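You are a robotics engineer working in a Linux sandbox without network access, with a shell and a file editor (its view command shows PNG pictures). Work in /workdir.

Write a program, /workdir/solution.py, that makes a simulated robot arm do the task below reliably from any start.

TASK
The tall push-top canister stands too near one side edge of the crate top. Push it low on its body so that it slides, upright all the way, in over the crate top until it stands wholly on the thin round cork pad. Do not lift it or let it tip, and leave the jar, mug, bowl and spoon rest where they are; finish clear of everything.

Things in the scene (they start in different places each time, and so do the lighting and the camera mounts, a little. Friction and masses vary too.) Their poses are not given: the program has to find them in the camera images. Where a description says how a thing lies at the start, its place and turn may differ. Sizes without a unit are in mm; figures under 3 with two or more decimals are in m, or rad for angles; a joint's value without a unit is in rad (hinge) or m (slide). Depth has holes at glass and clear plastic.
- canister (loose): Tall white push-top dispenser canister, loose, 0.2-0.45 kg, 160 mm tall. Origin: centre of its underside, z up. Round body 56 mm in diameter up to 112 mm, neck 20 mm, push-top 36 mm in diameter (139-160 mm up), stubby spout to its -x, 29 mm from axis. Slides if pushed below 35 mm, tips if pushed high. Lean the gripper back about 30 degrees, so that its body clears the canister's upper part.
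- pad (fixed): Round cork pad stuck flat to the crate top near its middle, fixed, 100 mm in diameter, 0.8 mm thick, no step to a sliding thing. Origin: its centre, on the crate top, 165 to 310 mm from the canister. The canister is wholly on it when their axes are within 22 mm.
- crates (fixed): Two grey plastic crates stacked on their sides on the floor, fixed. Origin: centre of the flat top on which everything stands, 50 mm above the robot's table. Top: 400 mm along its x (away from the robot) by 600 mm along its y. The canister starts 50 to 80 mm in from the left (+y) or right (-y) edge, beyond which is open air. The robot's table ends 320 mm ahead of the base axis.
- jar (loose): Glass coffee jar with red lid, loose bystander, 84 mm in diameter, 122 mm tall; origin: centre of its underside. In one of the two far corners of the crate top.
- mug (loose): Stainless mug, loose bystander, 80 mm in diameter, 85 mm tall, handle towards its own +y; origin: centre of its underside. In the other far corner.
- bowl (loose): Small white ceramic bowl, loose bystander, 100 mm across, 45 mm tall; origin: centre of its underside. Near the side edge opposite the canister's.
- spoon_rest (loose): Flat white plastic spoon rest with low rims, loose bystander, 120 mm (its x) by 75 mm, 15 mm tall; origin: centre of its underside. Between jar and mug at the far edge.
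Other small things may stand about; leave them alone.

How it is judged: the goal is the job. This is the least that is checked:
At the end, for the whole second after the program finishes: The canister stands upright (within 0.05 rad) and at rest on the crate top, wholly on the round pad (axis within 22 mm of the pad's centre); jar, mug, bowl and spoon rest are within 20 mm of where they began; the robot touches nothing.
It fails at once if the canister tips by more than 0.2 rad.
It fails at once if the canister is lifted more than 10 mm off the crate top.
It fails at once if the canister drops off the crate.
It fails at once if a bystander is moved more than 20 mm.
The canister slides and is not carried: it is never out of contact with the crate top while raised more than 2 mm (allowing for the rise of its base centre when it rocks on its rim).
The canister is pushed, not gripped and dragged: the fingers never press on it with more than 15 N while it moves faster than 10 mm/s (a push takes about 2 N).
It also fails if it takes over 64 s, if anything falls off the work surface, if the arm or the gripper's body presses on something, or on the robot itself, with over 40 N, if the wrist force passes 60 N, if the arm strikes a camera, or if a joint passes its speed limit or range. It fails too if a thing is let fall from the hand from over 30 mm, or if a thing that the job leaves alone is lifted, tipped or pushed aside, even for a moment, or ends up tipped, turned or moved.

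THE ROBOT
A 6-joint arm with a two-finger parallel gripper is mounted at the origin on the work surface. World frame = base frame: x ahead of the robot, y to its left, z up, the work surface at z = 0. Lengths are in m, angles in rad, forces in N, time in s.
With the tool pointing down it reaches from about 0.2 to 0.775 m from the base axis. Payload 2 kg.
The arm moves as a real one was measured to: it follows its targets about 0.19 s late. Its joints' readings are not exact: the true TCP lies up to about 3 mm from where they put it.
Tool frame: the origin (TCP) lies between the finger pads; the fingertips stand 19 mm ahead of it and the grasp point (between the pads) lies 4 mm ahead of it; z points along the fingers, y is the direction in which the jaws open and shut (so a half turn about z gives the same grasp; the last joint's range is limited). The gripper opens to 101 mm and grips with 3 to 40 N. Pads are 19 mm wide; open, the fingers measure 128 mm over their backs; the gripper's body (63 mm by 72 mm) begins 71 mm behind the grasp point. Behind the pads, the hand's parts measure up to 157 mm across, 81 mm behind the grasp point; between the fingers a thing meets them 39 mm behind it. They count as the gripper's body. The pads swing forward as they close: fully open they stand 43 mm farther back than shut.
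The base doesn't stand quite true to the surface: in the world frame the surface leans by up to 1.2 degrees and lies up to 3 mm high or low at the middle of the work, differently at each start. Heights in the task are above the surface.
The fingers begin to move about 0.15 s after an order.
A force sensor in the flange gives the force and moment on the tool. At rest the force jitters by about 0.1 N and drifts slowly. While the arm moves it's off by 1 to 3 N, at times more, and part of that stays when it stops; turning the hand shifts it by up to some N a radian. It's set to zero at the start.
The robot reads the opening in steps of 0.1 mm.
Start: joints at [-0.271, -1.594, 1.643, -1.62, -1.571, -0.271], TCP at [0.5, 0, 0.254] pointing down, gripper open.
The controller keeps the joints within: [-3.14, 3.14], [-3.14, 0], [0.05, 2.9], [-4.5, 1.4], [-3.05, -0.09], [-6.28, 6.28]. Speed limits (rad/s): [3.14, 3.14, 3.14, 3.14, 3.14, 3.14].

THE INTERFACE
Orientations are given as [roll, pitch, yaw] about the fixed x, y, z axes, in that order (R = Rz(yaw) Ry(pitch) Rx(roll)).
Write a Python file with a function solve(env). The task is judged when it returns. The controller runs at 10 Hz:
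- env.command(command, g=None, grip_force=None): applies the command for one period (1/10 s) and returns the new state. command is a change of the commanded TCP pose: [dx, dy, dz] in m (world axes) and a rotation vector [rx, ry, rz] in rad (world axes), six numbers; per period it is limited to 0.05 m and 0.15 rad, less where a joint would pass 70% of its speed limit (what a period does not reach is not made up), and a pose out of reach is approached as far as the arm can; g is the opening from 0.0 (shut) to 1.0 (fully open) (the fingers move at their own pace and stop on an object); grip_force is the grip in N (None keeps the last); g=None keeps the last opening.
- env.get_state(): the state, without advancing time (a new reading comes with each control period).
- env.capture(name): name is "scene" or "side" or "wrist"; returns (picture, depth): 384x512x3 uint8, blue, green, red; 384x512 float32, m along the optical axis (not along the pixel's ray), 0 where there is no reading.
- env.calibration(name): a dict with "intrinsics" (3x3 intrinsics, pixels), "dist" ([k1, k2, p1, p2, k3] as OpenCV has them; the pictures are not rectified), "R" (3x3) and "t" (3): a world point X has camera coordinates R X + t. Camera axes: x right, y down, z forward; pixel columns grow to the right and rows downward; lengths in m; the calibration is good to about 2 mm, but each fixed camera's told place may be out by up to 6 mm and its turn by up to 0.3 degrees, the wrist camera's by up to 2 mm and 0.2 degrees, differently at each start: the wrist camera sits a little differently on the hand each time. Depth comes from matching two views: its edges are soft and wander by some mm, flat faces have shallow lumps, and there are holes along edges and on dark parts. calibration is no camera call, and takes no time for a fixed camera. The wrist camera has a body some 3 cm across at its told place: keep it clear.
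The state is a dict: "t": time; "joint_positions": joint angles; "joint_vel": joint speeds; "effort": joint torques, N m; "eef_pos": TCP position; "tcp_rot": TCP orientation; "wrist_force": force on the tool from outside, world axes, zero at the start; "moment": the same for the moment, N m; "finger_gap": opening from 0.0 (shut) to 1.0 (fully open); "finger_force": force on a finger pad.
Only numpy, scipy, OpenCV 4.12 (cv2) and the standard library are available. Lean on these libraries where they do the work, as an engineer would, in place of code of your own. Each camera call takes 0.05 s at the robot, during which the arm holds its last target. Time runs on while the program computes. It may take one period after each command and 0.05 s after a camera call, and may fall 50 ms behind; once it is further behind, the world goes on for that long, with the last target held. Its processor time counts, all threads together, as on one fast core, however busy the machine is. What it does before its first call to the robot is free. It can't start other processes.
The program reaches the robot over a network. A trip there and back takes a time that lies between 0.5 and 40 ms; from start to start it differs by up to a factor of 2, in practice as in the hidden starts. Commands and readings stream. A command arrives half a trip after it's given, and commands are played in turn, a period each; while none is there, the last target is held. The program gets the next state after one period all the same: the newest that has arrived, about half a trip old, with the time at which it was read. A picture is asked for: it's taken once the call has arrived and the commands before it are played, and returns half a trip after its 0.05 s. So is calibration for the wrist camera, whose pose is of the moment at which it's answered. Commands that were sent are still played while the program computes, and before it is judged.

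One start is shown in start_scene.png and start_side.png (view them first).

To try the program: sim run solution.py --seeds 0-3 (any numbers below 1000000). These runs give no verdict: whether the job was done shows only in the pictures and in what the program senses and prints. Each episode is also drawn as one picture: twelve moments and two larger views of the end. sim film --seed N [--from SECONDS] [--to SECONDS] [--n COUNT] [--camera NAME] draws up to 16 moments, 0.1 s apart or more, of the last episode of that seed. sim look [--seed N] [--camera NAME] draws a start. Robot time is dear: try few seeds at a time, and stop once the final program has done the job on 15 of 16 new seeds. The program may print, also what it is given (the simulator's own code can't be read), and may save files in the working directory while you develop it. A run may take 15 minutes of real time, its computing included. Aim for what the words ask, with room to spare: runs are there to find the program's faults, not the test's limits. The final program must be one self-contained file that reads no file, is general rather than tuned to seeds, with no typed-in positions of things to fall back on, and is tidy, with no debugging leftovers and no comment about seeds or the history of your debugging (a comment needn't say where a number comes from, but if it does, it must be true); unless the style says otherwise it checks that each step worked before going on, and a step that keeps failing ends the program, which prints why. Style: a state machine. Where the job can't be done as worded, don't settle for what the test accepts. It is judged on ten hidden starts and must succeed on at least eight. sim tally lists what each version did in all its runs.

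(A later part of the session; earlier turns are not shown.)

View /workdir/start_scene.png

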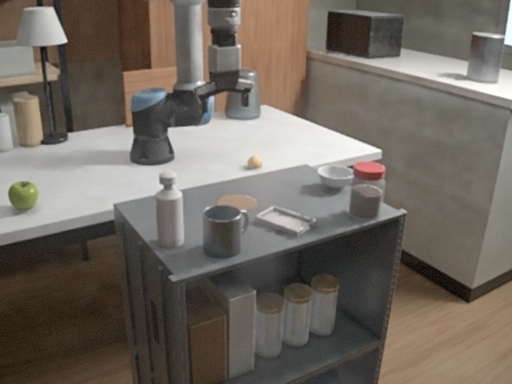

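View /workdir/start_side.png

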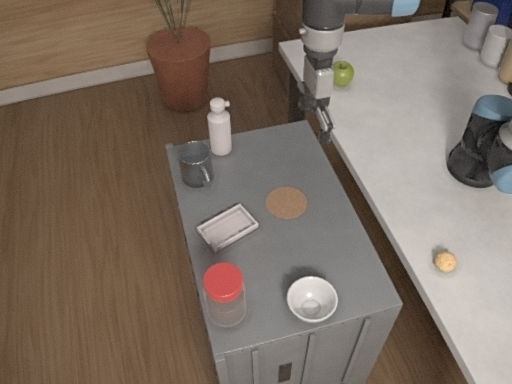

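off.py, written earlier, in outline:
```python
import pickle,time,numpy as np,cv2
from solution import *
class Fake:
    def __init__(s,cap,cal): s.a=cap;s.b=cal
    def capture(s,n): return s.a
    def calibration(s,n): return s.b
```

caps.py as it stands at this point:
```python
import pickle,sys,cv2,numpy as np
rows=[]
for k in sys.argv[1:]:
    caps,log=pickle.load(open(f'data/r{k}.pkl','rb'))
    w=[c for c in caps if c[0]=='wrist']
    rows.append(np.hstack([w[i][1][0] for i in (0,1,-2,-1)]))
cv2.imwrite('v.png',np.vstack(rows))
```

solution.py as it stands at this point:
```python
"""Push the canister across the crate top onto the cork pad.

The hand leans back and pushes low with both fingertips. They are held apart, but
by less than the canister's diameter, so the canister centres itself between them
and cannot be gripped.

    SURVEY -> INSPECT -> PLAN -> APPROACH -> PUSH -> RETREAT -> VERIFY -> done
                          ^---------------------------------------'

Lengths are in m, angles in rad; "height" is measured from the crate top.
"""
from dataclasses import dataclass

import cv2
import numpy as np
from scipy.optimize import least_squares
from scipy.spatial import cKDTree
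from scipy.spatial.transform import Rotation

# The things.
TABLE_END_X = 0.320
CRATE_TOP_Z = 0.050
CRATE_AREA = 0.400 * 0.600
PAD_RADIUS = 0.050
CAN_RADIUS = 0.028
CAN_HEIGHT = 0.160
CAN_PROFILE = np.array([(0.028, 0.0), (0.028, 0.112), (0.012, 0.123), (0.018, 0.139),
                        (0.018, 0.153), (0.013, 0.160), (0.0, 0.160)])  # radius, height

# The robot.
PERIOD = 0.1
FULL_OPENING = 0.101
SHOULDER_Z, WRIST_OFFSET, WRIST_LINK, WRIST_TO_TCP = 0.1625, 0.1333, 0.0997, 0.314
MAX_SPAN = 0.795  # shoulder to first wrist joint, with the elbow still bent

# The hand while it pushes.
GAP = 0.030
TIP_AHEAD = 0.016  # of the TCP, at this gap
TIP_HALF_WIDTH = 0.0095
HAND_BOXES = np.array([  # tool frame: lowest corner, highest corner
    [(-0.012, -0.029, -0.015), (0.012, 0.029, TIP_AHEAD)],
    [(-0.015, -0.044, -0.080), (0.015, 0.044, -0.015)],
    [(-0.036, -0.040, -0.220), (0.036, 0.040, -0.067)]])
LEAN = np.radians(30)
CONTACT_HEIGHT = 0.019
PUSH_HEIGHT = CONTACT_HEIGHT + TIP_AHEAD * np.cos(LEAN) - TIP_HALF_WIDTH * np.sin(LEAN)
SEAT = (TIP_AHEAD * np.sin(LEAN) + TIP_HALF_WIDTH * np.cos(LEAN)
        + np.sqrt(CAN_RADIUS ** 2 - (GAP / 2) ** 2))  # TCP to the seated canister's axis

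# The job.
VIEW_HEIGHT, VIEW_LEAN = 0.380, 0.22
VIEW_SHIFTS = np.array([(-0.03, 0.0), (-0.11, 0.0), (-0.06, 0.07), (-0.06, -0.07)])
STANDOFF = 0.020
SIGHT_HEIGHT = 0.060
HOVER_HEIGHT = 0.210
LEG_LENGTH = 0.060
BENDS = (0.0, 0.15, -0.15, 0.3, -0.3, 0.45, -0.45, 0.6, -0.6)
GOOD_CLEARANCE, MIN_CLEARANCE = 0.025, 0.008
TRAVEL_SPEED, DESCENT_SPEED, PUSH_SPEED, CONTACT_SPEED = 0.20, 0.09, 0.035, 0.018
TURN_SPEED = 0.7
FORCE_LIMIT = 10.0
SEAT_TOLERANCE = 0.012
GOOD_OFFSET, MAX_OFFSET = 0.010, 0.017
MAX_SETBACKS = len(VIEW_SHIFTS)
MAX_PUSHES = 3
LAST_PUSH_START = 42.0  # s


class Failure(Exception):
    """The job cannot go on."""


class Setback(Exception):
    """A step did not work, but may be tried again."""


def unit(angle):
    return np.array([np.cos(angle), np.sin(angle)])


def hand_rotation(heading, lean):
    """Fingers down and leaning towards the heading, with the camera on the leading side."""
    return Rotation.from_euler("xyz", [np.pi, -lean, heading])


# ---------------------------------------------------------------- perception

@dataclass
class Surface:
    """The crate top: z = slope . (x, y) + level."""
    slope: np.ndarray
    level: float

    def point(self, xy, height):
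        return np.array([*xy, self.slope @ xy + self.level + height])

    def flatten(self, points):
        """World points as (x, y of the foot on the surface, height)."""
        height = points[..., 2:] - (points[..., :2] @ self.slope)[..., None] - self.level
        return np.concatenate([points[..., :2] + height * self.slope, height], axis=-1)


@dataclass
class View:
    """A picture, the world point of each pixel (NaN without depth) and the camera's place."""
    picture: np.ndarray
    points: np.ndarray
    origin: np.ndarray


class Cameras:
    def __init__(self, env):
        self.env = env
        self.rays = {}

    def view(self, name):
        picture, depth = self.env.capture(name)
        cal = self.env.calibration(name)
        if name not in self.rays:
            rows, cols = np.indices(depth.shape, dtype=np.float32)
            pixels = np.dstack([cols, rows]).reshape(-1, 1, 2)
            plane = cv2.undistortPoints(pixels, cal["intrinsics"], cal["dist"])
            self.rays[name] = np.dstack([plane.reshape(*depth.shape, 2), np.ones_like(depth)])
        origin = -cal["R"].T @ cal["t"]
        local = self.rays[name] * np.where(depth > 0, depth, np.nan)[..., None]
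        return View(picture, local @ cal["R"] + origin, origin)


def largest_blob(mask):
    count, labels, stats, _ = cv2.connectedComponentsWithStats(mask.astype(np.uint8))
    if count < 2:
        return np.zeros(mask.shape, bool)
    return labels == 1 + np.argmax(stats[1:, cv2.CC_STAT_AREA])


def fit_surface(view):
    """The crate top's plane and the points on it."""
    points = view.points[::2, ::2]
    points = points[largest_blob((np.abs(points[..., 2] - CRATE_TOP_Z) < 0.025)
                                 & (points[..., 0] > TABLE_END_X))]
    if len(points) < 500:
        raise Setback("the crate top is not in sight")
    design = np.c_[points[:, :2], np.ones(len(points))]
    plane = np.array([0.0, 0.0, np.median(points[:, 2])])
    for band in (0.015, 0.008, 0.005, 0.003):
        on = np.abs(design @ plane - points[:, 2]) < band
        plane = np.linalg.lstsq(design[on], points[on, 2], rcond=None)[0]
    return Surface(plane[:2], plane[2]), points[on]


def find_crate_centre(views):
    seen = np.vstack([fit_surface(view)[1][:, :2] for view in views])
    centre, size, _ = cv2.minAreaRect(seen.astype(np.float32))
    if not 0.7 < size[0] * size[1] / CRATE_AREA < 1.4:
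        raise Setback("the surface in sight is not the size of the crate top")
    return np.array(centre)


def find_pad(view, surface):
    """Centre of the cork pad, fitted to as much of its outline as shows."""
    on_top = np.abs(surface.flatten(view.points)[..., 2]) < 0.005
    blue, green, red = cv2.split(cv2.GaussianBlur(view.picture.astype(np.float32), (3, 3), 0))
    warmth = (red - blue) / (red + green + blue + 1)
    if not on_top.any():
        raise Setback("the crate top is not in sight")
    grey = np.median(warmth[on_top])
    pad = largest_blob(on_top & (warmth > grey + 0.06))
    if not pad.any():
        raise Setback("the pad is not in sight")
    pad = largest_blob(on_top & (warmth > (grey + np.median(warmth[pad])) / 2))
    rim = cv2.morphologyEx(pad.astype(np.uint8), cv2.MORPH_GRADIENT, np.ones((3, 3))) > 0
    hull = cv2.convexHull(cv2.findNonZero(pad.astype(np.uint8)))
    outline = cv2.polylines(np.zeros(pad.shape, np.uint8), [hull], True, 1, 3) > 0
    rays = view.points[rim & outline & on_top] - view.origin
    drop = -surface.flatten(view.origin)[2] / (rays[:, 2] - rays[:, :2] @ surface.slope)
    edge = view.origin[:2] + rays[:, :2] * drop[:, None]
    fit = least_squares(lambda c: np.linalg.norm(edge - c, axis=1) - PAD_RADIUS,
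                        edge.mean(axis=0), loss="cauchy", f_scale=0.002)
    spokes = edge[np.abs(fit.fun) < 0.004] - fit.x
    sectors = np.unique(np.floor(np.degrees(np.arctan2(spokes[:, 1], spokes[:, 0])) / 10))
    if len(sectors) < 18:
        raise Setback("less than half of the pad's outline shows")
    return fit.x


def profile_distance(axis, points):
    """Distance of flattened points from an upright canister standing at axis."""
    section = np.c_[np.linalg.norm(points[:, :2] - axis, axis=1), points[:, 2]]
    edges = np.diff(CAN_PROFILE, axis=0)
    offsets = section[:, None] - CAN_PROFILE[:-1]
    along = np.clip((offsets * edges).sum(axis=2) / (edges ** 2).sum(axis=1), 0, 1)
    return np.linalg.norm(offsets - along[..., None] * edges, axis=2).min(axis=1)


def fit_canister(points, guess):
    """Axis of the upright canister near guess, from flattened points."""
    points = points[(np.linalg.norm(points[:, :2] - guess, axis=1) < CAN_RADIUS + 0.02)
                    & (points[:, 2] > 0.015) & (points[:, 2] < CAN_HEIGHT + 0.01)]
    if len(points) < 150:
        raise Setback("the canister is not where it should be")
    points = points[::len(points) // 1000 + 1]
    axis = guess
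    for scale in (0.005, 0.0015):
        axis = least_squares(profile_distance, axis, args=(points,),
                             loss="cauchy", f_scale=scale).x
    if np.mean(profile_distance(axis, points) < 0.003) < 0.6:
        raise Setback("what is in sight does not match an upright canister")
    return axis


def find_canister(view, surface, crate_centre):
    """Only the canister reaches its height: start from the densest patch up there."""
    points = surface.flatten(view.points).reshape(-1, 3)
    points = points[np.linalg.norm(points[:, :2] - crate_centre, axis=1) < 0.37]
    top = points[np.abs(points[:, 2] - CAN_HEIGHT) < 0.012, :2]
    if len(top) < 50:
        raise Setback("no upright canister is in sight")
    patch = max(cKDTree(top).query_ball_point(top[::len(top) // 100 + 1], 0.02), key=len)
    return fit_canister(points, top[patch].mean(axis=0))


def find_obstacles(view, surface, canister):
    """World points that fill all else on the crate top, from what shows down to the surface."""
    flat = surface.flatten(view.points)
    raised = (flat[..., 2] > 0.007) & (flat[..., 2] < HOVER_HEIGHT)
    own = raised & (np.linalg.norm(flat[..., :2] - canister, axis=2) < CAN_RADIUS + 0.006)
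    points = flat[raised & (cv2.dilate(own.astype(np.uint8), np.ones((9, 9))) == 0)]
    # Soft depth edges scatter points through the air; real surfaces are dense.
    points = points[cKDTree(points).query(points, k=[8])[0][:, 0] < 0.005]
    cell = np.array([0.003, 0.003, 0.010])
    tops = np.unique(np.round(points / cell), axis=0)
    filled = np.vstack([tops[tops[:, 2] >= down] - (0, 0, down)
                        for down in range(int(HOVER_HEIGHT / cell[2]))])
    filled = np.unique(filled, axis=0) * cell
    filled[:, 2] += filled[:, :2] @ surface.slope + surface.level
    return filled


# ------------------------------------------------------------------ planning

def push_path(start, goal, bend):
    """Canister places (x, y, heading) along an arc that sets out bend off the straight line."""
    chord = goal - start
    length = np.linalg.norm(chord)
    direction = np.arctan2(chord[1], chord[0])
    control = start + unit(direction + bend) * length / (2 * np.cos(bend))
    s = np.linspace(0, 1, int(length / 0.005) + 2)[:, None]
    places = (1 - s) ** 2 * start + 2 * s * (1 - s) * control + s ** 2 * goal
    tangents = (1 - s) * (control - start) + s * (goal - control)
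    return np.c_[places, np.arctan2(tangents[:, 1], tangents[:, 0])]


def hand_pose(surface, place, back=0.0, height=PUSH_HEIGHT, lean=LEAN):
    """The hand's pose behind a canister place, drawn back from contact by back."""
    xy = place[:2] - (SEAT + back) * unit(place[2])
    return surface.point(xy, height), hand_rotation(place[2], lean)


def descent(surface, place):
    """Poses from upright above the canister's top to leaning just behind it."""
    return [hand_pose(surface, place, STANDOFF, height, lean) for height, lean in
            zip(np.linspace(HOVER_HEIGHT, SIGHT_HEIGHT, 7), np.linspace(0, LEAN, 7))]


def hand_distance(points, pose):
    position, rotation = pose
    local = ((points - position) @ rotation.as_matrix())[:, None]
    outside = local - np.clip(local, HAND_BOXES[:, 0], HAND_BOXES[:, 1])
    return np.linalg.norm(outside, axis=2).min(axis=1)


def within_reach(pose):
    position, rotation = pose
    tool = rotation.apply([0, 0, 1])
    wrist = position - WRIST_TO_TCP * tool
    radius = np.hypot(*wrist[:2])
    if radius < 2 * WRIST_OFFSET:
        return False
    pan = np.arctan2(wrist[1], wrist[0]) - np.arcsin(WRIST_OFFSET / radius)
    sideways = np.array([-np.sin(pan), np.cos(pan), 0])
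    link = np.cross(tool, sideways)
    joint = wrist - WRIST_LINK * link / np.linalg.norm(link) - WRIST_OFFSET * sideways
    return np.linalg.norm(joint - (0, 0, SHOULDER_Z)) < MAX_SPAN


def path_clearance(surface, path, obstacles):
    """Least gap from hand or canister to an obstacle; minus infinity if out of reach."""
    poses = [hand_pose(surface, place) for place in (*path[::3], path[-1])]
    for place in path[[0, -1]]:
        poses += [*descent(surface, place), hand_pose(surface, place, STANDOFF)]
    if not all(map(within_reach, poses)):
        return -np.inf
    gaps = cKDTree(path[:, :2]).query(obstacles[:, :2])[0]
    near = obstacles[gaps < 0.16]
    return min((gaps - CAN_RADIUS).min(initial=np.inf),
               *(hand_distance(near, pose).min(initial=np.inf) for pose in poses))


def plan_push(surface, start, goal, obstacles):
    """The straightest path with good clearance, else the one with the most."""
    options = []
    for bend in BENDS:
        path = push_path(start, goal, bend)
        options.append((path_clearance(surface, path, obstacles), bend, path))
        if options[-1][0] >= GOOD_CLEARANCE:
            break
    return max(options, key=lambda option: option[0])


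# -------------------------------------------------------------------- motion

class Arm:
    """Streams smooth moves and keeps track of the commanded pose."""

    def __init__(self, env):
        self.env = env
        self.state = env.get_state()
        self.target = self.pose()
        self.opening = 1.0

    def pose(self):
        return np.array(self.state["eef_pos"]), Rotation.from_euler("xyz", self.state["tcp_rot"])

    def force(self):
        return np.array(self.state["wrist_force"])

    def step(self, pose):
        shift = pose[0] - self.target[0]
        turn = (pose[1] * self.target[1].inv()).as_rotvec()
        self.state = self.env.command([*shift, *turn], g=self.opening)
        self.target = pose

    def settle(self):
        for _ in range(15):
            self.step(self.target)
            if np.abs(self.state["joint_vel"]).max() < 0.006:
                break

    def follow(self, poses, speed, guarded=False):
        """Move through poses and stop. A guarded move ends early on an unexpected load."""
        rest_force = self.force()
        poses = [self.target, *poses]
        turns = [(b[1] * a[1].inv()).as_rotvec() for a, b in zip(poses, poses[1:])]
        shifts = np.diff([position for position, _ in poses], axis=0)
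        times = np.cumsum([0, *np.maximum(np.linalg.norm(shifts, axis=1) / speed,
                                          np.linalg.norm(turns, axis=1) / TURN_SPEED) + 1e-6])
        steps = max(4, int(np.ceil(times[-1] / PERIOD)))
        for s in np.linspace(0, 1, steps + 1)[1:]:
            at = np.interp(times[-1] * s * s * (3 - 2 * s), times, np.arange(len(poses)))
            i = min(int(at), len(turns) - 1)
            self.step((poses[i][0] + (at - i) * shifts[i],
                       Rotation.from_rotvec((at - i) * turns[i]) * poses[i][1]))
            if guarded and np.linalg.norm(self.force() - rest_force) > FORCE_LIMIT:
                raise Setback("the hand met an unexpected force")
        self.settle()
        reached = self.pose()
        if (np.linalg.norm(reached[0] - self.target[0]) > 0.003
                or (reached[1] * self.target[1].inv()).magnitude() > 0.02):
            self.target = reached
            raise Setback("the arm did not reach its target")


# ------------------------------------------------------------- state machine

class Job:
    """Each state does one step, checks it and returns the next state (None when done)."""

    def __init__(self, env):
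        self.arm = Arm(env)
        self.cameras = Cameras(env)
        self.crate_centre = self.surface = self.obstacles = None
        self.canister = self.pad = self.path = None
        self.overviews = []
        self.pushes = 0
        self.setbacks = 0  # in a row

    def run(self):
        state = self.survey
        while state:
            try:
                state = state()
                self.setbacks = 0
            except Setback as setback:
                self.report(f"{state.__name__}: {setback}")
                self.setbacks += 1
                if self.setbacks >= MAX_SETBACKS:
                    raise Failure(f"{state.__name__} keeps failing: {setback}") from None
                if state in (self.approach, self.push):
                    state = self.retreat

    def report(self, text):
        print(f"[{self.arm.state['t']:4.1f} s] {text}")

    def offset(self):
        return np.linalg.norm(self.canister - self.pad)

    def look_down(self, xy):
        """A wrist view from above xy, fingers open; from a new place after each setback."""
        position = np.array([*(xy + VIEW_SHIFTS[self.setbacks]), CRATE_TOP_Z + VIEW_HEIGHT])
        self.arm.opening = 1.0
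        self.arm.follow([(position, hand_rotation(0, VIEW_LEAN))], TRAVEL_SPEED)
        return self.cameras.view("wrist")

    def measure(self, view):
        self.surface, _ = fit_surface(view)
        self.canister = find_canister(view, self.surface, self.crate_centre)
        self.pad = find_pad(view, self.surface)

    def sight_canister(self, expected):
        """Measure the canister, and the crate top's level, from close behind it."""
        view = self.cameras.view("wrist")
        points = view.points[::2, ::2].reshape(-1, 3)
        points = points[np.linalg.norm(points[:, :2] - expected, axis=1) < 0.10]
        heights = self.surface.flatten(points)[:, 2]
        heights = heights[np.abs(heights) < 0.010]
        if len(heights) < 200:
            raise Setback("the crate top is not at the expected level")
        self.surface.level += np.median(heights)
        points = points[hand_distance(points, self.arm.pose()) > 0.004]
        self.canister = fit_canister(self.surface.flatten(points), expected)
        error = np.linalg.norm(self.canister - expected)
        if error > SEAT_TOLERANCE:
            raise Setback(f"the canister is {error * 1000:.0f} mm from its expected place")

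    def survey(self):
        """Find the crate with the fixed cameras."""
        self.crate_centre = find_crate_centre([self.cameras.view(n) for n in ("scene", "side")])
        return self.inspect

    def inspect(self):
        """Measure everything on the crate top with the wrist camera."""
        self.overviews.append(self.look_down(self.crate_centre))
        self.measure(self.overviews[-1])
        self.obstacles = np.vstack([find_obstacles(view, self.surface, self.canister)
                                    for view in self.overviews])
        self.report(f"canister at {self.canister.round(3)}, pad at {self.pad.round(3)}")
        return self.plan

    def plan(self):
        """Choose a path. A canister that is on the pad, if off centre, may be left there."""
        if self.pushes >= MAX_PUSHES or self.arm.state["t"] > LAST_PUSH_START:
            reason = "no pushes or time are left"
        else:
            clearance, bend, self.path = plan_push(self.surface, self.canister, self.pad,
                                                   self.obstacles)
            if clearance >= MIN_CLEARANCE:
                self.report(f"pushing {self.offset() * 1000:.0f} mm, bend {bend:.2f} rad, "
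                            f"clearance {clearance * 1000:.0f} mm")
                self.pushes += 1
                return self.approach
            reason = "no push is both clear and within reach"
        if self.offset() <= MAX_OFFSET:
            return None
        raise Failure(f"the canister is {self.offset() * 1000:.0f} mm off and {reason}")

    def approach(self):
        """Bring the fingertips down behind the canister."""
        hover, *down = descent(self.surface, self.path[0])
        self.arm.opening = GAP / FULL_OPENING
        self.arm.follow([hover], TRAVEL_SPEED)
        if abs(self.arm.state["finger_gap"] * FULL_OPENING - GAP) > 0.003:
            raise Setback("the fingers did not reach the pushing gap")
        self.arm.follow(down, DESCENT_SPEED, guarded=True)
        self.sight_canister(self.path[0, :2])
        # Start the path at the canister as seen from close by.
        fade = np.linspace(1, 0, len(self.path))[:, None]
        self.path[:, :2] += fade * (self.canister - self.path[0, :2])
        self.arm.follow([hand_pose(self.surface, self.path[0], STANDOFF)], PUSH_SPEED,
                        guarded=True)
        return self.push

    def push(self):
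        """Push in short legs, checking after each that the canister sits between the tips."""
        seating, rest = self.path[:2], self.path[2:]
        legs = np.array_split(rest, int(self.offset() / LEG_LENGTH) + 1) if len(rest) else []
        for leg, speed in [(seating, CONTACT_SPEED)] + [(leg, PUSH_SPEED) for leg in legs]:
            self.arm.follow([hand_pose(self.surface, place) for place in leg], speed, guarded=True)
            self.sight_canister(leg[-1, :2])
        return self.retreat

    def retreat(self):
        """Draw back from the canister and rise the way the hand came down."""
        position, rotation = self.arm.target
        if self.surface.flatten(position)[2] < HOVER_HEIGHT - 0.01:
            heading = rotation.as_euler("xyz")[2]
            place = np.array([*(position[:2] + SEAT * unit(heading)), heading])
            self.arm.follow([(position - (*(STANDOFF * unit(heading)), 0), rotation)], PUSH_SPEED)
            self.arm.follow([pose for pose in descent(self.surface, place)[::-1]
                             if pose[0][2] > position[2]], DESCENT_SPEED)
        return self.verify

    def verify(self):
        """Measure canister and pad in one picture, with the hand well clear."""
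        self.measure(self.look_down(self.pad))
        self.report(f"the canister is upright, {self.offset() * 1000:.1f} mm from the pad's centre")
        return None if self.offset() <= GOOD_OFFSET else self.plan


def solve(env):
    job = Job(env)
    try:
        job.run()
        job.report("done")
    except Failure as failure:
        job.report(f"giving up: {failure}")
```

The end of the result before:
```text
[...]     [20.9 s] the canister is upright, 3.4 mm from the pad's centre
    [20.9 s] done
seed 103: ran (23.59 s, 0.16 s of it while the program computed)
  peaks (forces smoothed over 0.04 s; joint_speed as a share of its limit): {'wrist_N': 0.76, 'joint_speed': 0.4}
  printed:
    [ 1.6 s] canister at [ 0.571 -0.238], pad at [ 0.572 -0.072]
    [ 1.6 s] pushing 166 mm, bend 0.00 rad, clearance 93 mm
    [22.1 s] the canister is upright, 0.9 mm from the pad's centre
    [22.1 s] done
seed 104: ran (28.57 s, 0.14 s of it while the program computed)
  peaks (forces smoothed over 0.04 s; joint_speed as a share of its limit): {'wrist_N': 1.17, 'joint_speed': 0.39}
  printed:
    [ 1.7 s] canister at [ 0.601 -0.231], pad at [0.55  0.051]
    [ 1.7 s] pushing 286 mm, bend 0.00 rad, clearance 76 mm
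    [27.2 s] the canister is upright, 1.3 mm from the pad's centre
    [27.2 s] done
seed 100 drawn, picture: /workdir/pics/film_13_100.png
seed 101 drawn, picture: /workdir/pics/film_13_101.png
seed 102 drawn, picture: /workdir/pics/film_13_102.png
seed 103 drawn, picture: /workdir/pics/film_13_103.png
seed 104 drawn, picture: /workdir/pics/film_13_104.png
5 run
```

```bash
cd /workdir; sim run solution.py --seeds 105-110
```

View /workdir/pics/film_13_104.png

```text
seed 105: ran (26.28 s, 0.15 s of it while the program computed)
  peaks (forces smoothed over 0.04 s; joint_speed as a share of its limit): {'wrist_N': 0.94, 'joint_speed': 0.38}
  printed:
    [ 1.6 s] canister at [ 0.612 -0.169], pad at [0.546 0.019]
    [ 1.6 s] pushing 200 mm, bend 0.00 rad, clearance 49 mm
    [24.9 s] the canister is upright, 2.5 mm from the pad's centre
    [24.9 s] done
seed 106: ran (3.35 s, 0.22 s of it while the program computed)
  peaks (forces smoothed over 0.04 s; joint_speed as a share of its limit): {'wrist_N': 0.69, 'joint_speed': 0.21}
  printed:
    [ 1.7 s] canister at [0.654 0.111], pad at [ 0.59  -0.082]
    [ 1.7 s] giving up: the canister is 204 mm off and no push is both clear and within reach
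seed 107: ran (24.37 s, 0.14 s of it while the program computed)
  peaks (forces smoothed over 0.04 s; joint_speed as a share of its limit): {'wrist_N': 0.79, 'joint_speed': 0.43}
  printed:
    [ 1.6 s] canister at [ 0.509 -0.232], pad at [ 0.555 -0.047]
    [ 1.6 s] pushing 191 mm, bend 0.00 rad, clearance 98 mm
    [22.9 s] the canister is upright, 2.8 mm from the pad's centre
    [22.9 s] done
seed 108: ran (25.12 s, 0.09 s of it while the program computed)
  peaks (forces smoothed over 0.04 s; joint_speed as a share of its limit): {'wrist_N': 1.32, 'joint_speed': 0.39}
  printed:
    [ 1.7 s] canister at [0.559 0.163], pad at [ 0.535 -0.025]
    [ 1.7 s] pushing 190 mm, bend 0.00 rad, clearance 70 mm
    [23.7 s] the canister is upright, 3.0 mm from the pad's centre
    [23.7 s] done
seed 109: ran (24.73 s, 0.09 s of it while the program computed)
  peaks (forces smoothed over 0.04 s; joint_speed as a share of its limit): {'wrist_N': 1.36, 'joint_speed': 0.46}
  printed:
    [ 1.7 s] canister at [ 0.466 -0.192], pad at [0.557 0.005]
    [ 1.7 s] pushing 217 mm, bend 0.00 rad, clearance 86 mm
    [23.3 s] the canister is upright, 3.9 mm from the pad's centre
    [23.3 s] done
seed 110: ran (25.19 s, 0.17 s of it while the program computed)
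  peaks (forces smoothed over 0.04 s; joint_speed as a share of its limit): {'wrist_N': 1.26, 'joint_speed': 0.39}
  printed:
    [ 1.6 s] canister at [ 0.553 -0.158], pad at [0.538 0.039]
    [ 1.6 s] pushing 198 mm, bend 0.00 rad, clearance 95 mm
    [23.7 s] the canister is upright, 2.0 mm from the pad's centre
    [23.7 s] done
seed 105 drawn, picture: /workdir/pics/film_19_105.png
seed 106 drawn, picture: /workdir/pics/film_19_106.png
seed 107 drawn, picture: /workdir/pics/film_19_107.png
seed 108 drawn, picture: /workdir/pics/film_19_108.png
seed 109 drawn, picture: /workdir/pics/film_19_109.png
seed 110 drawn, picture: /workdir/pics/film_19_110.png
6 run
```

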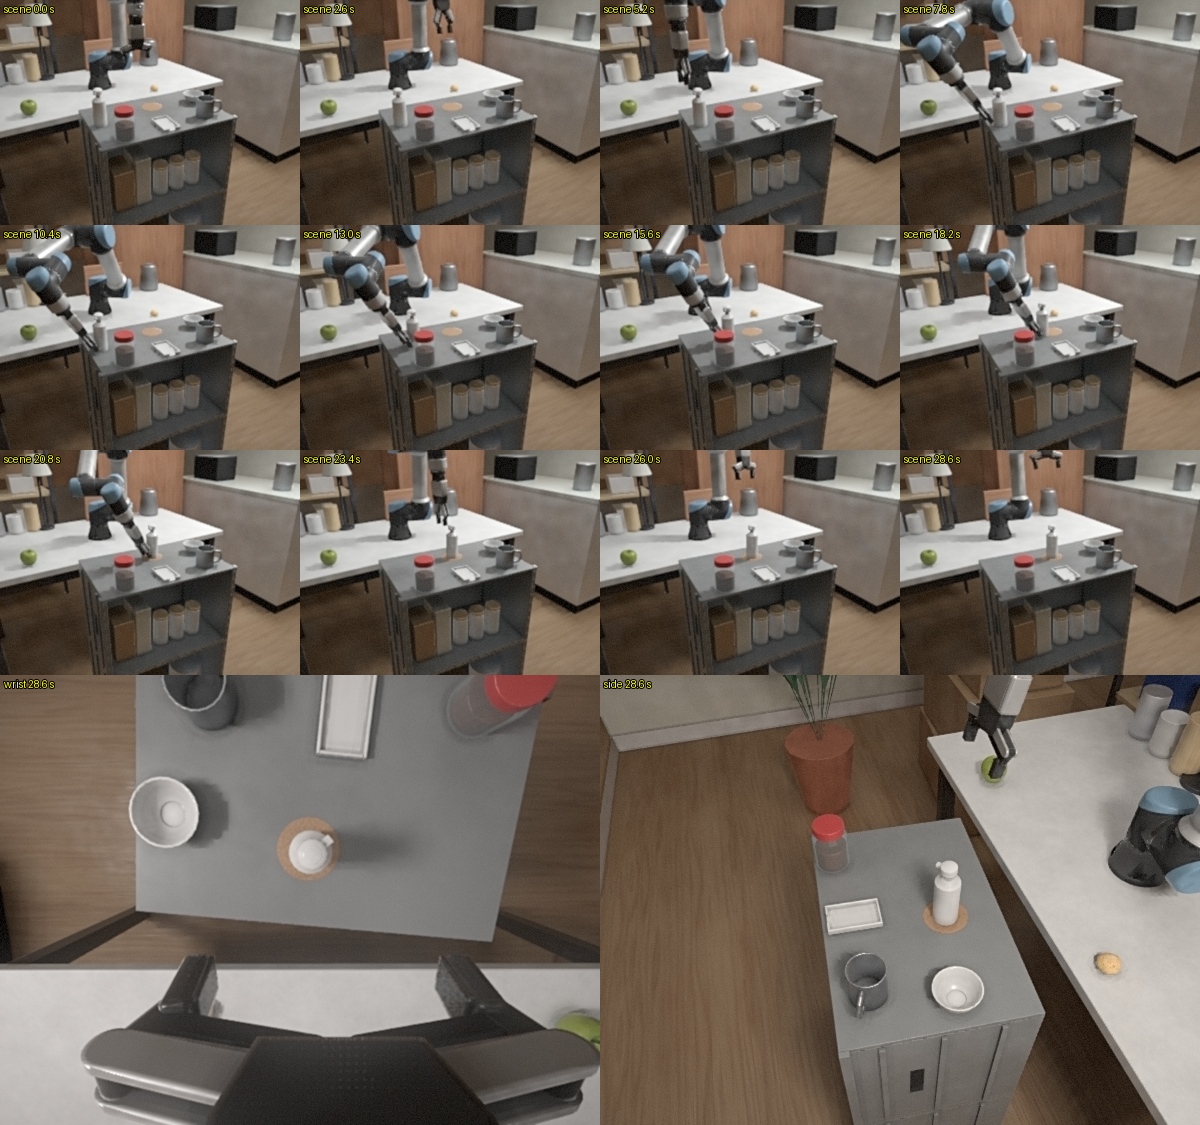

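```bash
cd /workdir; cat solution.py wrap.txt > dev.py; sim run dev.py --seeds 106; cat > off2.py <<'E'
import sys
from off import *
caps,log=pickle.load(open(f'data/r{sys.argv[1]}.pkl','rb'))
vs=[V(c[1],c[2]) for c in caps[:3]]
c=find_crate_centre(vs[:2]); s,_=fit_surface(vs[2]); can=find_canister(vs[2],s,c);pad=find_pad(vs[2],s)
ob=find_obstacles(vs[2],s,can)
print(np.linalg.norm(ob[:,:2]-can,axis=1).min())
for b in BENDS: print(b,path_clearance(s,push_path(can,pad,b),ob))
im=np.full((900,1400,3),255,'u1')
px=lambda p:(int((0.35-p[1])*2000),int((0.85-p[0])*2000))
for p in ob[np.argsort(ob[:,2])]: cv2.circle(im,px(p),3,[int(x) for x in cv2.applyColorMap(np.uint8([[(p[2]-.04)*1500]]),cv2.COLORMAP_TURBO)[0,0]],-1)
cv2.circle(im,px(can),56,(0,0,0));cv2.circle(im,px(pad),100,(0,0,255))
cv2.imwrite('h.png',np.hstack([im,cv2.resize(vs[2].picture,(1200,900))]))
E
python3 off2.py 7
```

View /workdir/h.png

```text
seed 106: ran (3.51 s, 0.23 s of it while the program computed)
  peaks (forces smoothed over 0.04 s; joint_speed as a share of its limit): {'wrist_N': 0.69, 'joint_speed': 0.21}
  printed:
    [ 1.7 s] canister at [0.654 0.111], pad at [ 0.59  -0.082]
    [ 1.7 s] giving up: the canister is 204 mm off and no push is both clear and within reach
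    dump 7
seed 106 drawn, picture: /workdir/pics/film_20_106.png
1 run
0.06254609950297102
0.0 0.0
0.15 0.0
-0.15 0.0
0.3 0.0
-0.3 0.0
0.45 0.0
-0.45 0.0
0.6 -0.0026104835285349313
-0.6 -inf
```

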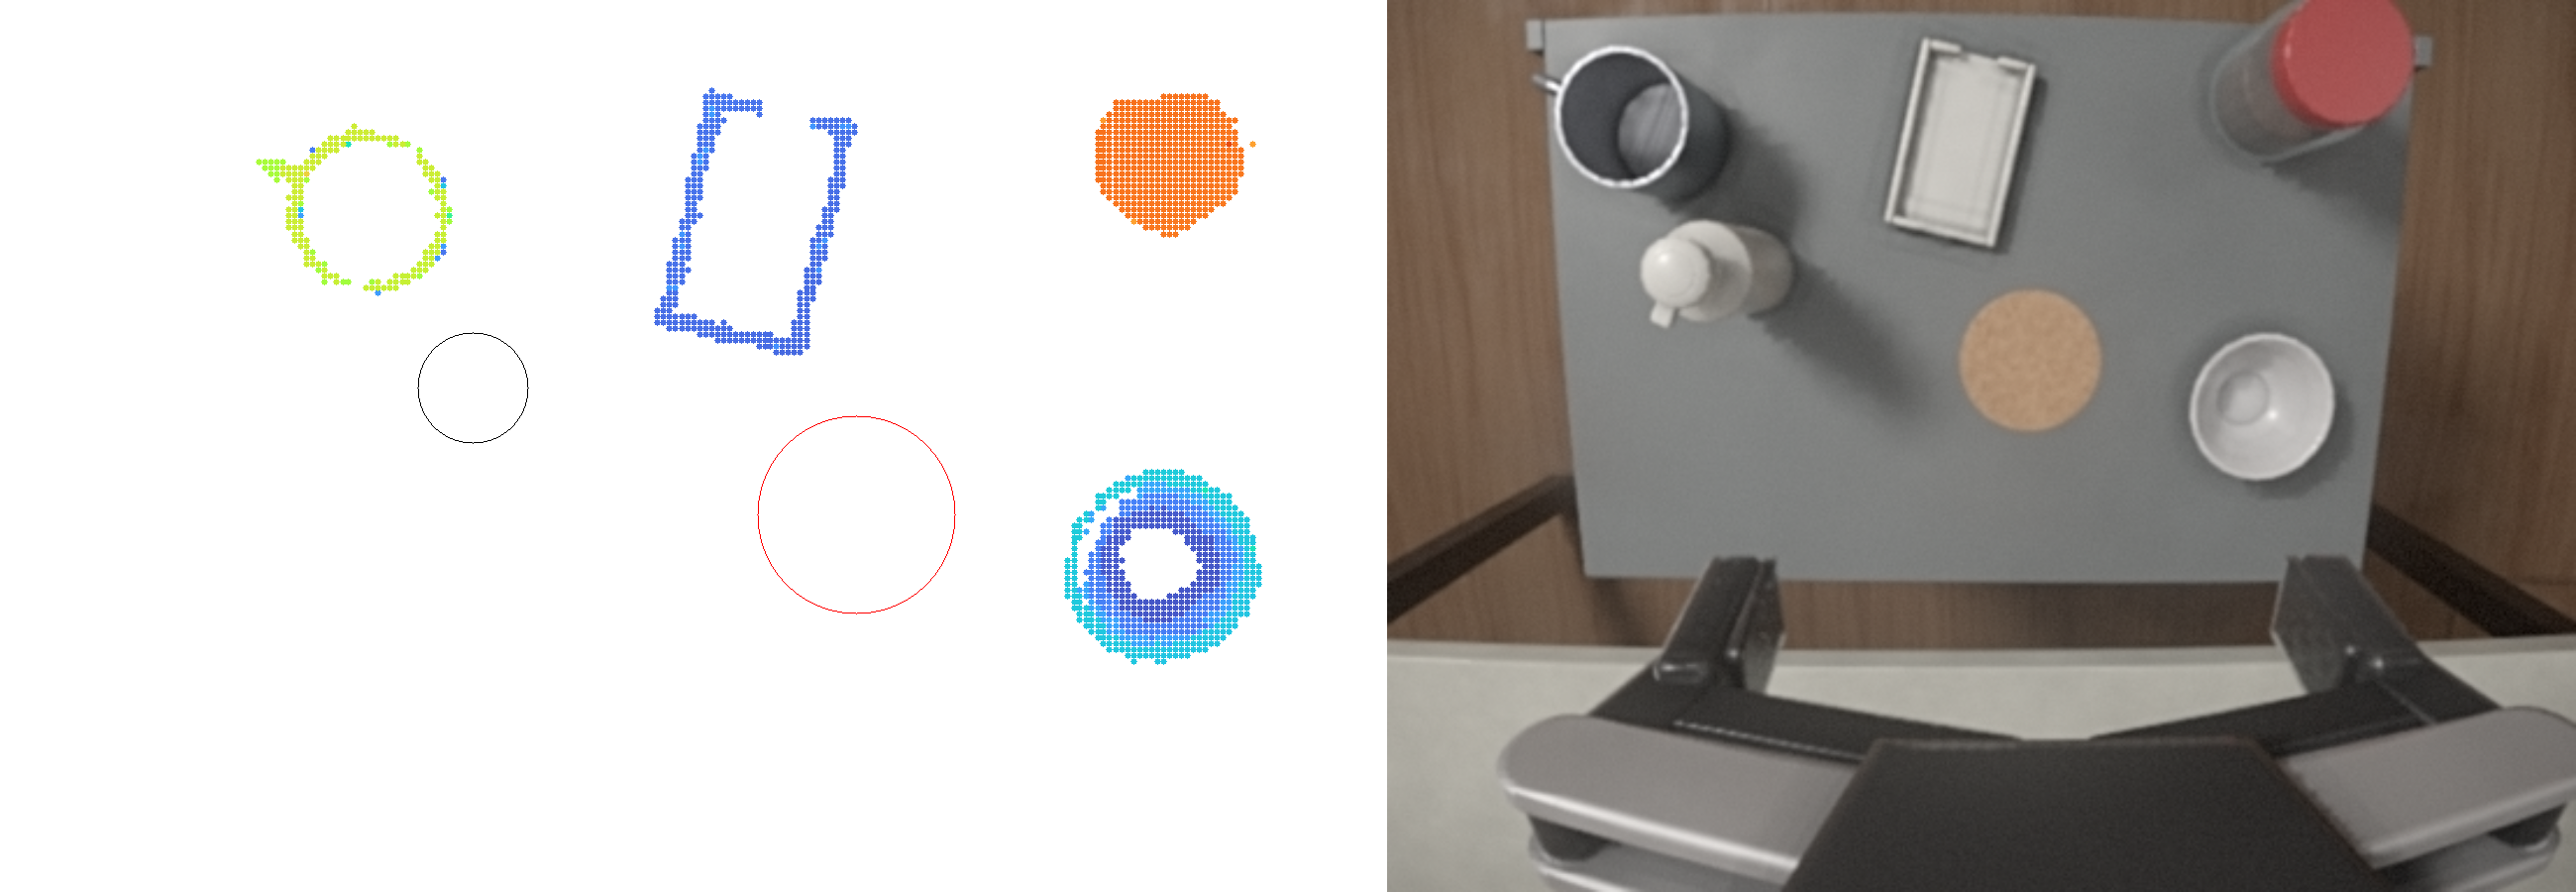

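```bash
cd /workdir; python3 - <<'E'
s=open('solution.py').read()
def rep(a,b):
    global s
    assert s.count(a)==1,a
    s=s.replace(a,b)
rep("BENDS = (0.0, 0.15, -0.15, 0.3, -0.3, 0.45, -0.45, 0.6, -0.6)\n",
"""BENDS = np.linspace(-1.0, 1.0, 11)
SKEWS = (0.0, 0.25, -0.25)  # well inside the angle between the fingertips' contact normals
LENGTH_PER_BEND = 0.080  # m of path needed for each rad of bend
BEND_COST = 0.005  # m of clearance that a rad of bend or skew has to gain
""")
rep("\n# The robot.\n","LID_MIN_HEIGHT = 0.100  # of the bystanders, only the jar is taller\nJAR_BEYOND_LID = 0.006\n\n# The robot.\n")
rep("""    cell = np.array([0.003""","""    # The jar's glass gives no depth and is wider than its lid.
    lid = points[points[:, 2] > LID_MIN_HEIGHT]
    points = np.vstack([points, *(lid + (*(JAR_BEYOND_LID * unit(angle)), 0)
                                  for angle in np.arange(8) * np.pi / 4)])
    cell = np.array([0.003""")
a=s.index("def push_path");b=s.index("def hand_pose")
s=s[:a]+'''def push_path(start, goal, bend, end_bend, skew):
    """Places (canister's x and y, hand's heading) along a cubic curve from start to goal.

    The curve sets out bend, and arrives end_bend, off the straight line. At first
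    the hand heads skew off the curve; it lines up with it along the way.
    """
    chord = goal - start
    length = np.linalg.norm(chord)
    direction = np.arctan2(chord[1], chord[0])
    curve = CubicHermiteSpline([0, 1], [start, goal], [length * unit(direction + bend),
                                                       length * unit(direction + end_bend)])
    s = np.linspace(0, 1, int(length / 0.005) + 2)
    tangents = curve(s, 1)
    return np.c_[curve(s), np.arctan2(tangents[:, 1], tangents[:, 0]) + skew * (1 - s)]


'''+s[b:]
rep("from scipy.optimize","from scipy.interpolate import CubicHermiteSpline\nfrom scipy.optimize")
rep("path[::3]","path[::2]")
a=s.index("def plan_push");b=s.index("# ----",a)
s=s[:a]+'''def plan_push(surface, start, goal, obstacles):
    """The path that best combines clearance and straightness, and its clearance."""
    max_bend = np.linalg.norm(goal - start) / LENGTH_PER_BEND
    shapes = {(bend, end_bend, skew) for bend in BENDS if abs(bend) <= max_bend
              for end_bend in (0.0, -bend / 2) for skew in SKEWS}
    best_score, best = -np.inf, (None, -np.inf)
    for cost, shape in sorted((BEND_COST * np.abs(shape).sum(), shape) for shape in shapes):
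        if GOOD_CLEARANCE - cost <= best_score:
            break
        path = push_path(start, goal, *shape)
        clearance = path_clearance(surface, path, obstacles)
        score = min(clearance, GOOD_CLEARANCE) - cost
        if clearance >= MIN_CLEARANCE and score > best_score:
            best_score, best = score, (path, clearance)
    return best


'''+s[b:]
rep("""            clearance, bend, self.path = plan_push(self.surface, self.canister, self.pad,
                                                   self.obstacles)
            if clearance >= MIN_CLEARANCE:
                self.report(f"pushing {self.offset() * 1000:.0f} mm, bend {bend:.2f} rad, "
                            f"clearance {clearance * 1000:.0f} mm")
""","""            self.path, clearance = plan_push(self.surface, self.canister, self.pad, self.obstacles)
            if self.path is not None:
                turn = np.ptp(np.unwrap(self.path[:, 2]))
                self.report(f"pushing {self.offset() * 1000:.0f} mm, turning {turn:.2f} rad, "
                            f"clearance {clearance * 1000:.0f} mm")
""")
open('solution.py','w').write(s)
E
cat > off3.py <<'E'
from off import *
for k in (3,7):
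    caps,log=pickle.load(open(f'data/r{k}.pkl','rb'))
    vs=[V(c[1],c[2]) for c in caps[:3]]
    c=find_crate_centre(vs[:2]); s,_=fit_surface(vs[2]); can=find_canister(vs[2],s,c);pad=find_pad(vs[2],s)
    ob=find_obstacles(vs[2],s,can);t=time.time()
    p,cl=plan_push(s,can,pad,ob);print(k,cl,time.time()-t,p[::6].round(3))
s=Surface(np.zeros(2),0.05)
def cyl(c,r,H): return np.array([[*(c+r*unit(a)),.05+h] for a in np.arange(0,6.28,.07) for h in np.arange(0,H+.005,.01)])
for side in (1,-1):
  for name,r,H in (('mug',.04,.09),('jar',.043,.12)):
    for cx,cy,px,py in ((.654,.111,.59,-.082),(.66,.2,.55,.0),(.66,.26,.53,-.02),(.60,.15,.6,-.02)):
      row=[]
      for bear in (-20,0,15,30,45,60):
        can=np.array([cx,cy*side]);pad=np.array([px,py*side])
        m=can+.102*unit(np.radians(bear)*side)
        sp=np.array([[px+.085+u,side*(py+.06+v),.05+h] for u in np.arange(0,.12,.004) for v in np.arange(-.037,.038,.004) for h in (0,.01,.02)])
        ob=np.vstack([cyl(m,r,H),sp]+([np.array([[m[0],m[1]+d,.05+h] for d in np.arange(.04,.075,.003) for h in np.arange(0,.08,.01)])] if name=='mug' else []))
        row.append(round(float(plan_push(s,can,pad,ob)[1])*1000,0))
      print(side,name,cx,cy,row)
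E
python3 off3.py
```

```text
3 0.024457937152784427 0.12223577499389648 [[ 0.598 -0.157  1.67 ]
 [ 0.588 -0.129  1.708]
 [ 0.577 -0.101  1.747]
 [ 0.567 -0.073  1.785]
 [ 0.557 -0.044  1.824]
 [ 0.547 -0.016  1.862]
 [ 0.537  0.012  1.901]]
7 0.010751999729207826 1.6062366962432861 [[ 0.654  0.111 -1.441]
 [ 0.65   0.082 -1.559]
 [ 0.643  0.053 -1.664]
 [ 0.634  0.024 -1.756]
 [ 0.624 -0.004 -1.835]
 [ 0.612 -0.032 -1.901]
 [ 0.6   -0.059 -1.955]]
1 mug 0.654 0.111 [25.0, 17.0, 15.0, 9.0, -inf, -inf]
1 mug 0.66 0.2 [9.0, -inf, -inf, -inf, -inf, -inf]
1 mug 0.66 0.26 [9.0, 9.0, 8.0, -inf, -inf, -inf]
1 mug 0.6 0.15 [24.0, 25.0, 23.0, 15.0, -inf, -inf]
1 jar 0.654 0.111 [24.0, 17.0, 12.0, -inf, -inf, -inf]
1 jar 0.66 0.2 [9.0, -inf, -inf, -inf, -inf, -inf]
1 jar 0.66 0.26 [9.0, 9.0, -inf, -inf, -inf, -inf]
1 jar 0.6 0.15 [27.0, 24.0, 20.0, 12.0, -inf, -inf]
-1 mug 0.654 0.111 [25.0, 17.0, 15.0, 9.0, -inf, -inf]
-1 mug 0.66 0.2 [-inf, -inf, -inf, -inf, -inf, -inf]
-1 mug 0.66 0.26 [9.0, 9.0, 8.0, -inf, -inf, -inf]
-1 mug 0.6 0.15 [24.0, 25.0, 23.0, 15.0, -inf, -inf]
-1 jar 0.654 0.111 [24.0, 17.0, 12.0, -inf, -inf, -inf]
-1 jar 0.66 0.2 [-inf, -inf, -inf, -inf, -inf, -inf]
-1 jar 0.66 0.26 [9.0, 9.0, -inf, -inf, -inf, -inf]
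-1 jar 0.6 0.15 [27.0, 24.0, 20.0, 12.0, -inf, -inf]
```

```bash
cd /workdir; cat > off4.py <<'E'
from off import *
import solution as S
caps,log=pickle.load(open(f'data/r7.pkl','rb'))
vs=[V(c[1],c[2]) for c in caps[:3]]
c=find_crate_centre(vs[:2]); s,_=fit_surface(vs[2]); can=find_canister(vs[2],s,c);pad=find_pad(vs[2],s)
ob=find_obstacles(vs[2],s,can)
mug=ob[ob[:,1]>.1]; sp=ob[(ob[:,1]<.05)&(ob[:,1]>-.1)]
for b in (0,.2,.4,.6,.8):
  for sk in (.25,.4):
    p=push_path(can,pad,b,0,sk)
    hd=[hand_distance(mug,hand_pose(s,x)).min() for x in p]
    print(b,sk,'mug',round(path_clearance(s,p,mug),3),'push',round(min(hd),3),np.argmin(hd),'desc',np.round([hand_distance(mug,x).min() for x in descent(s,p[0])+[hand_pose(s,p[0],STANDOFF)]],3),'spoon',round(path_clearance(s,p,sp),3))
s=Surface(np.zeros(2),0.05)
for cx,cy in ((.6,.25),(.63,.25),(.66,.2),(.66,.26),(.69,.26)):
  for side in (1,-1):
    print(cx,cy*side,[int(all(map(within_reach,descent(s,np.array([cx,cy*side,-side*np.radians(h)]))))) for h in (60,70,80,90,100,110,120,130)])
E
python3 off4.py
```

```text
0 0.25 mug 0.003 push 0.003 0 desc [0.115 0.089 0.064 0.041 0.022 0.013 0.003 0.003] spoon 0.027
0 0.4 mug 0.01 push 0.01 0 desc [0.116 0.092 0.068 0.046 0.03  0.022 0.012 0.012] spoon 0.027
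0.2 0.25 mug 0.009 push 0.009 9 desc [0.116 0.093 0.07  0.049 0.032 0.025 0.015 0.015] spoon 0.026
0.2 0.4 mug 0.017 push 0.017 1 desc [0.118 0.096 0.074 0.054 0.039 0.034 0.026 0.026] spoon 0.026
0.4 0.25 mug 0.003 push 0.003 14 desc [0.119 0.097 0.075 0.056 0.041 0.037 0.029 0.029] spoon 0.02
0.4 0.4 mug 0.013 push 0.012 15 desc [0.122 0.1   0.079 0.061 0.048 0.045 0.04  0.04 ] spoon 0.02
0.6 0.25 mug 0.0 push 0.0 13 desc [0.123 0.101 0.081 0.063 0.051 0.047 0.043 0.043] spoon 0.015
0.6 0.4 mug 0.007 push 0.005 15 desc [0.126 0.105 0.086 0.069 0.058 0.055 0.053 0.051] spoon 0.015
0.8 0.25 mug 0.0 push 0.0 12 desc [0.128 0.107 0.088 0.071 0.06  0.057 0.056 0.054] spoon 0.011
0.8 0.4 mug 0.001 push 0.0 15 desc [0.132 0.111 0.093 0.078 0.068 0.065 0.064 0.061] spoon 0.011
0.6 0.25 [1, 1, 1, 1, 1, 1, 1, 1]
0.6 -0.25 [1, 1, 1, 1, 1, 1, 1, 0]
0.63 0.25 [1, 1, 1, 1, 1, 1, 0, 0]
0.63 -0.25 [1, 1, 1, 1, 1, 1, 0, 0]
0.66 0.2 [1, 1, 1, 1, 1, 1, 0, 0]
0.66 -0.2 [1, 1, 1, 1, 1, 1, 0, 0]
0.66 0.26 [1, 1, 1, 1, 1, 0, 0, 0]
0.66 -0.26 [1, 1, 1, 1, 1, 0, 0, 0]
0.69 0.26 [1, 1, 1, 1, 0, 0, 0, 0]
0.69 -0.26 [1, 1, 1, 1, 0, 0, 0, 0]
```

```bash
cd /workdir; python3 - <<'E'
s=open('solution.py').read()
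def rep(a,b):
    global s
    assert s.count(a)==1,a
    s=s.replace(a,b)
rep("""BENDS = np.linspace(-1.0, 1.0, 11)
SKEWS = (0.0, 0.25, -0.25)  # well inside the angle between the fingertips' contact normals
""","""MAX_SKEW = 0.7 * np.arcsin(GAP / 2 / CAN_RADIUS)  # travel stays between the tips' contact normals
SKEWS = MAX_SKEW * np.linspace(-1, 1, 5)
BENDS = np.linspace(-0.8, 0.8, 9)
""")
rep("""off the straight line. At first
    the hand heads skew off the curve; it lines up with it along the way.
""","""off the straight line. The hand
    starts skew off the curve and turns only as far as needed to stay within MAX_SKEW.
""")
rep("""    tangents = curve(s, 1)
    return np.c_[curve(s), np.arctan2(tangents[:, 1], tangents[:, 0]) + skew * (1 - s)]
""","""    tangents = curve(s, 1)
    travel = np.unwrap(np.arctan2(tangents[:, 1], tangents[:, 0]))
    headings = [travel[0] + skew]
    for angle in travel[1:]:
        headings.append(np.clip(headings[-1], angle - MAX_SKEW, angle + MAX_SKEW))
    return np.c_[curve(s), headings]
""")
rep("(0.0, -bend / 2)","(0.0, -bend)")
rep("""                turn = np.ptp(np.unwrap(self.path[:, 2]))
                self.report(f"pushing {self.offset() * 1000:.0f} mm, turning {turn:.2f} rad, "
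""","""                self.report(f"pushing {self.offset() * 1000:.0f} mm, "
""")
open('solution.py','w').write(s)
E
python3 off3.py
```

```text
3 0.03251031904941012 0.10082650184631348 [[ 0.598 -0.157  1.524]
 [ 0.588 -0.129  1.524]
 [ 0.577 -0.101  1.524]
 [ 0.567 -0.073  1.524]
 [ 0.557 -0.044  1.524]
 [ 0.547 -0.016  1.524]
 [ 0.537  0.012  1.524]]
7 0.020131654159535706 1.644181489944458 [[ 0.654  0.111 -1.095]
 [ 0.654  0.082 -1.304]
 [ 0.647  0.053 -1.461]
 [ 0.637  0.025 -1.563]
 [ 0.625 -0.003 -1.614]
 [ 0.612 -0.031 -1.621]
 [ 0.599 -0.059 -1.621]]
1 mug 0.654 0.111 [25.0, 23.0, 18.0, 16.0, 12.0, -inf]
1 mug 0.66 0.2 [12.0, 12.0, -inf, -inf, -inf, -inf]
1 mug 0.66 0.26 [20.0, 16.0, 9.0, -inf, -inf, -inf]
1 mug 0.6 0.15 [28.0, 26.0, 31.0, 26.0, 25.0, 19.0]
1 jar 0.654 0.111 [25.0, 23.0, 17.0, 13.0, 9.0, -inf]
1 jar 0.66 0.2 [12.0, 10.0, -inf, -inf, -inf, -inf]
1 jar 0.66 0.26 [20.0, 13.0, 9.0, -inf, -inf, -inf]
1 jar 0.6 0.15 [25.0, 31.0, 28.0, 25.0, 22.0, 13.0]
-1 mug 0.654 0.111 [25.0, 23.0, 18.0, 16.0, 12.0, -inf]
-1 mug 0.66 0.2 [12.0, 12.0, -inf, -inf, -inf, -inf]
-1 mug 0.66 0.26 [9.0, 9.0, 9.0, -inf, -inf, -inf]
-1 mug 0.6 0.15 [28.0, 26.0, 31.0, 27.0, 25.0, 18.0]
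-1 jar 0.654 0.111 [25.0, 23.0, 17.0, 13.0, 9.0, -inf]
-1 jar 0.66 0.2 [12.0, 10.0, -inf, -inf, -inf, -inf]
-1 jar 0.66 0.26 [9.0, 9.0, 9.0, -inf, -inf, -inf]
-1 jar 0.6 0.15 [25.0, 31.0, 28.0, 25.0, 22.0, 13.0]
```

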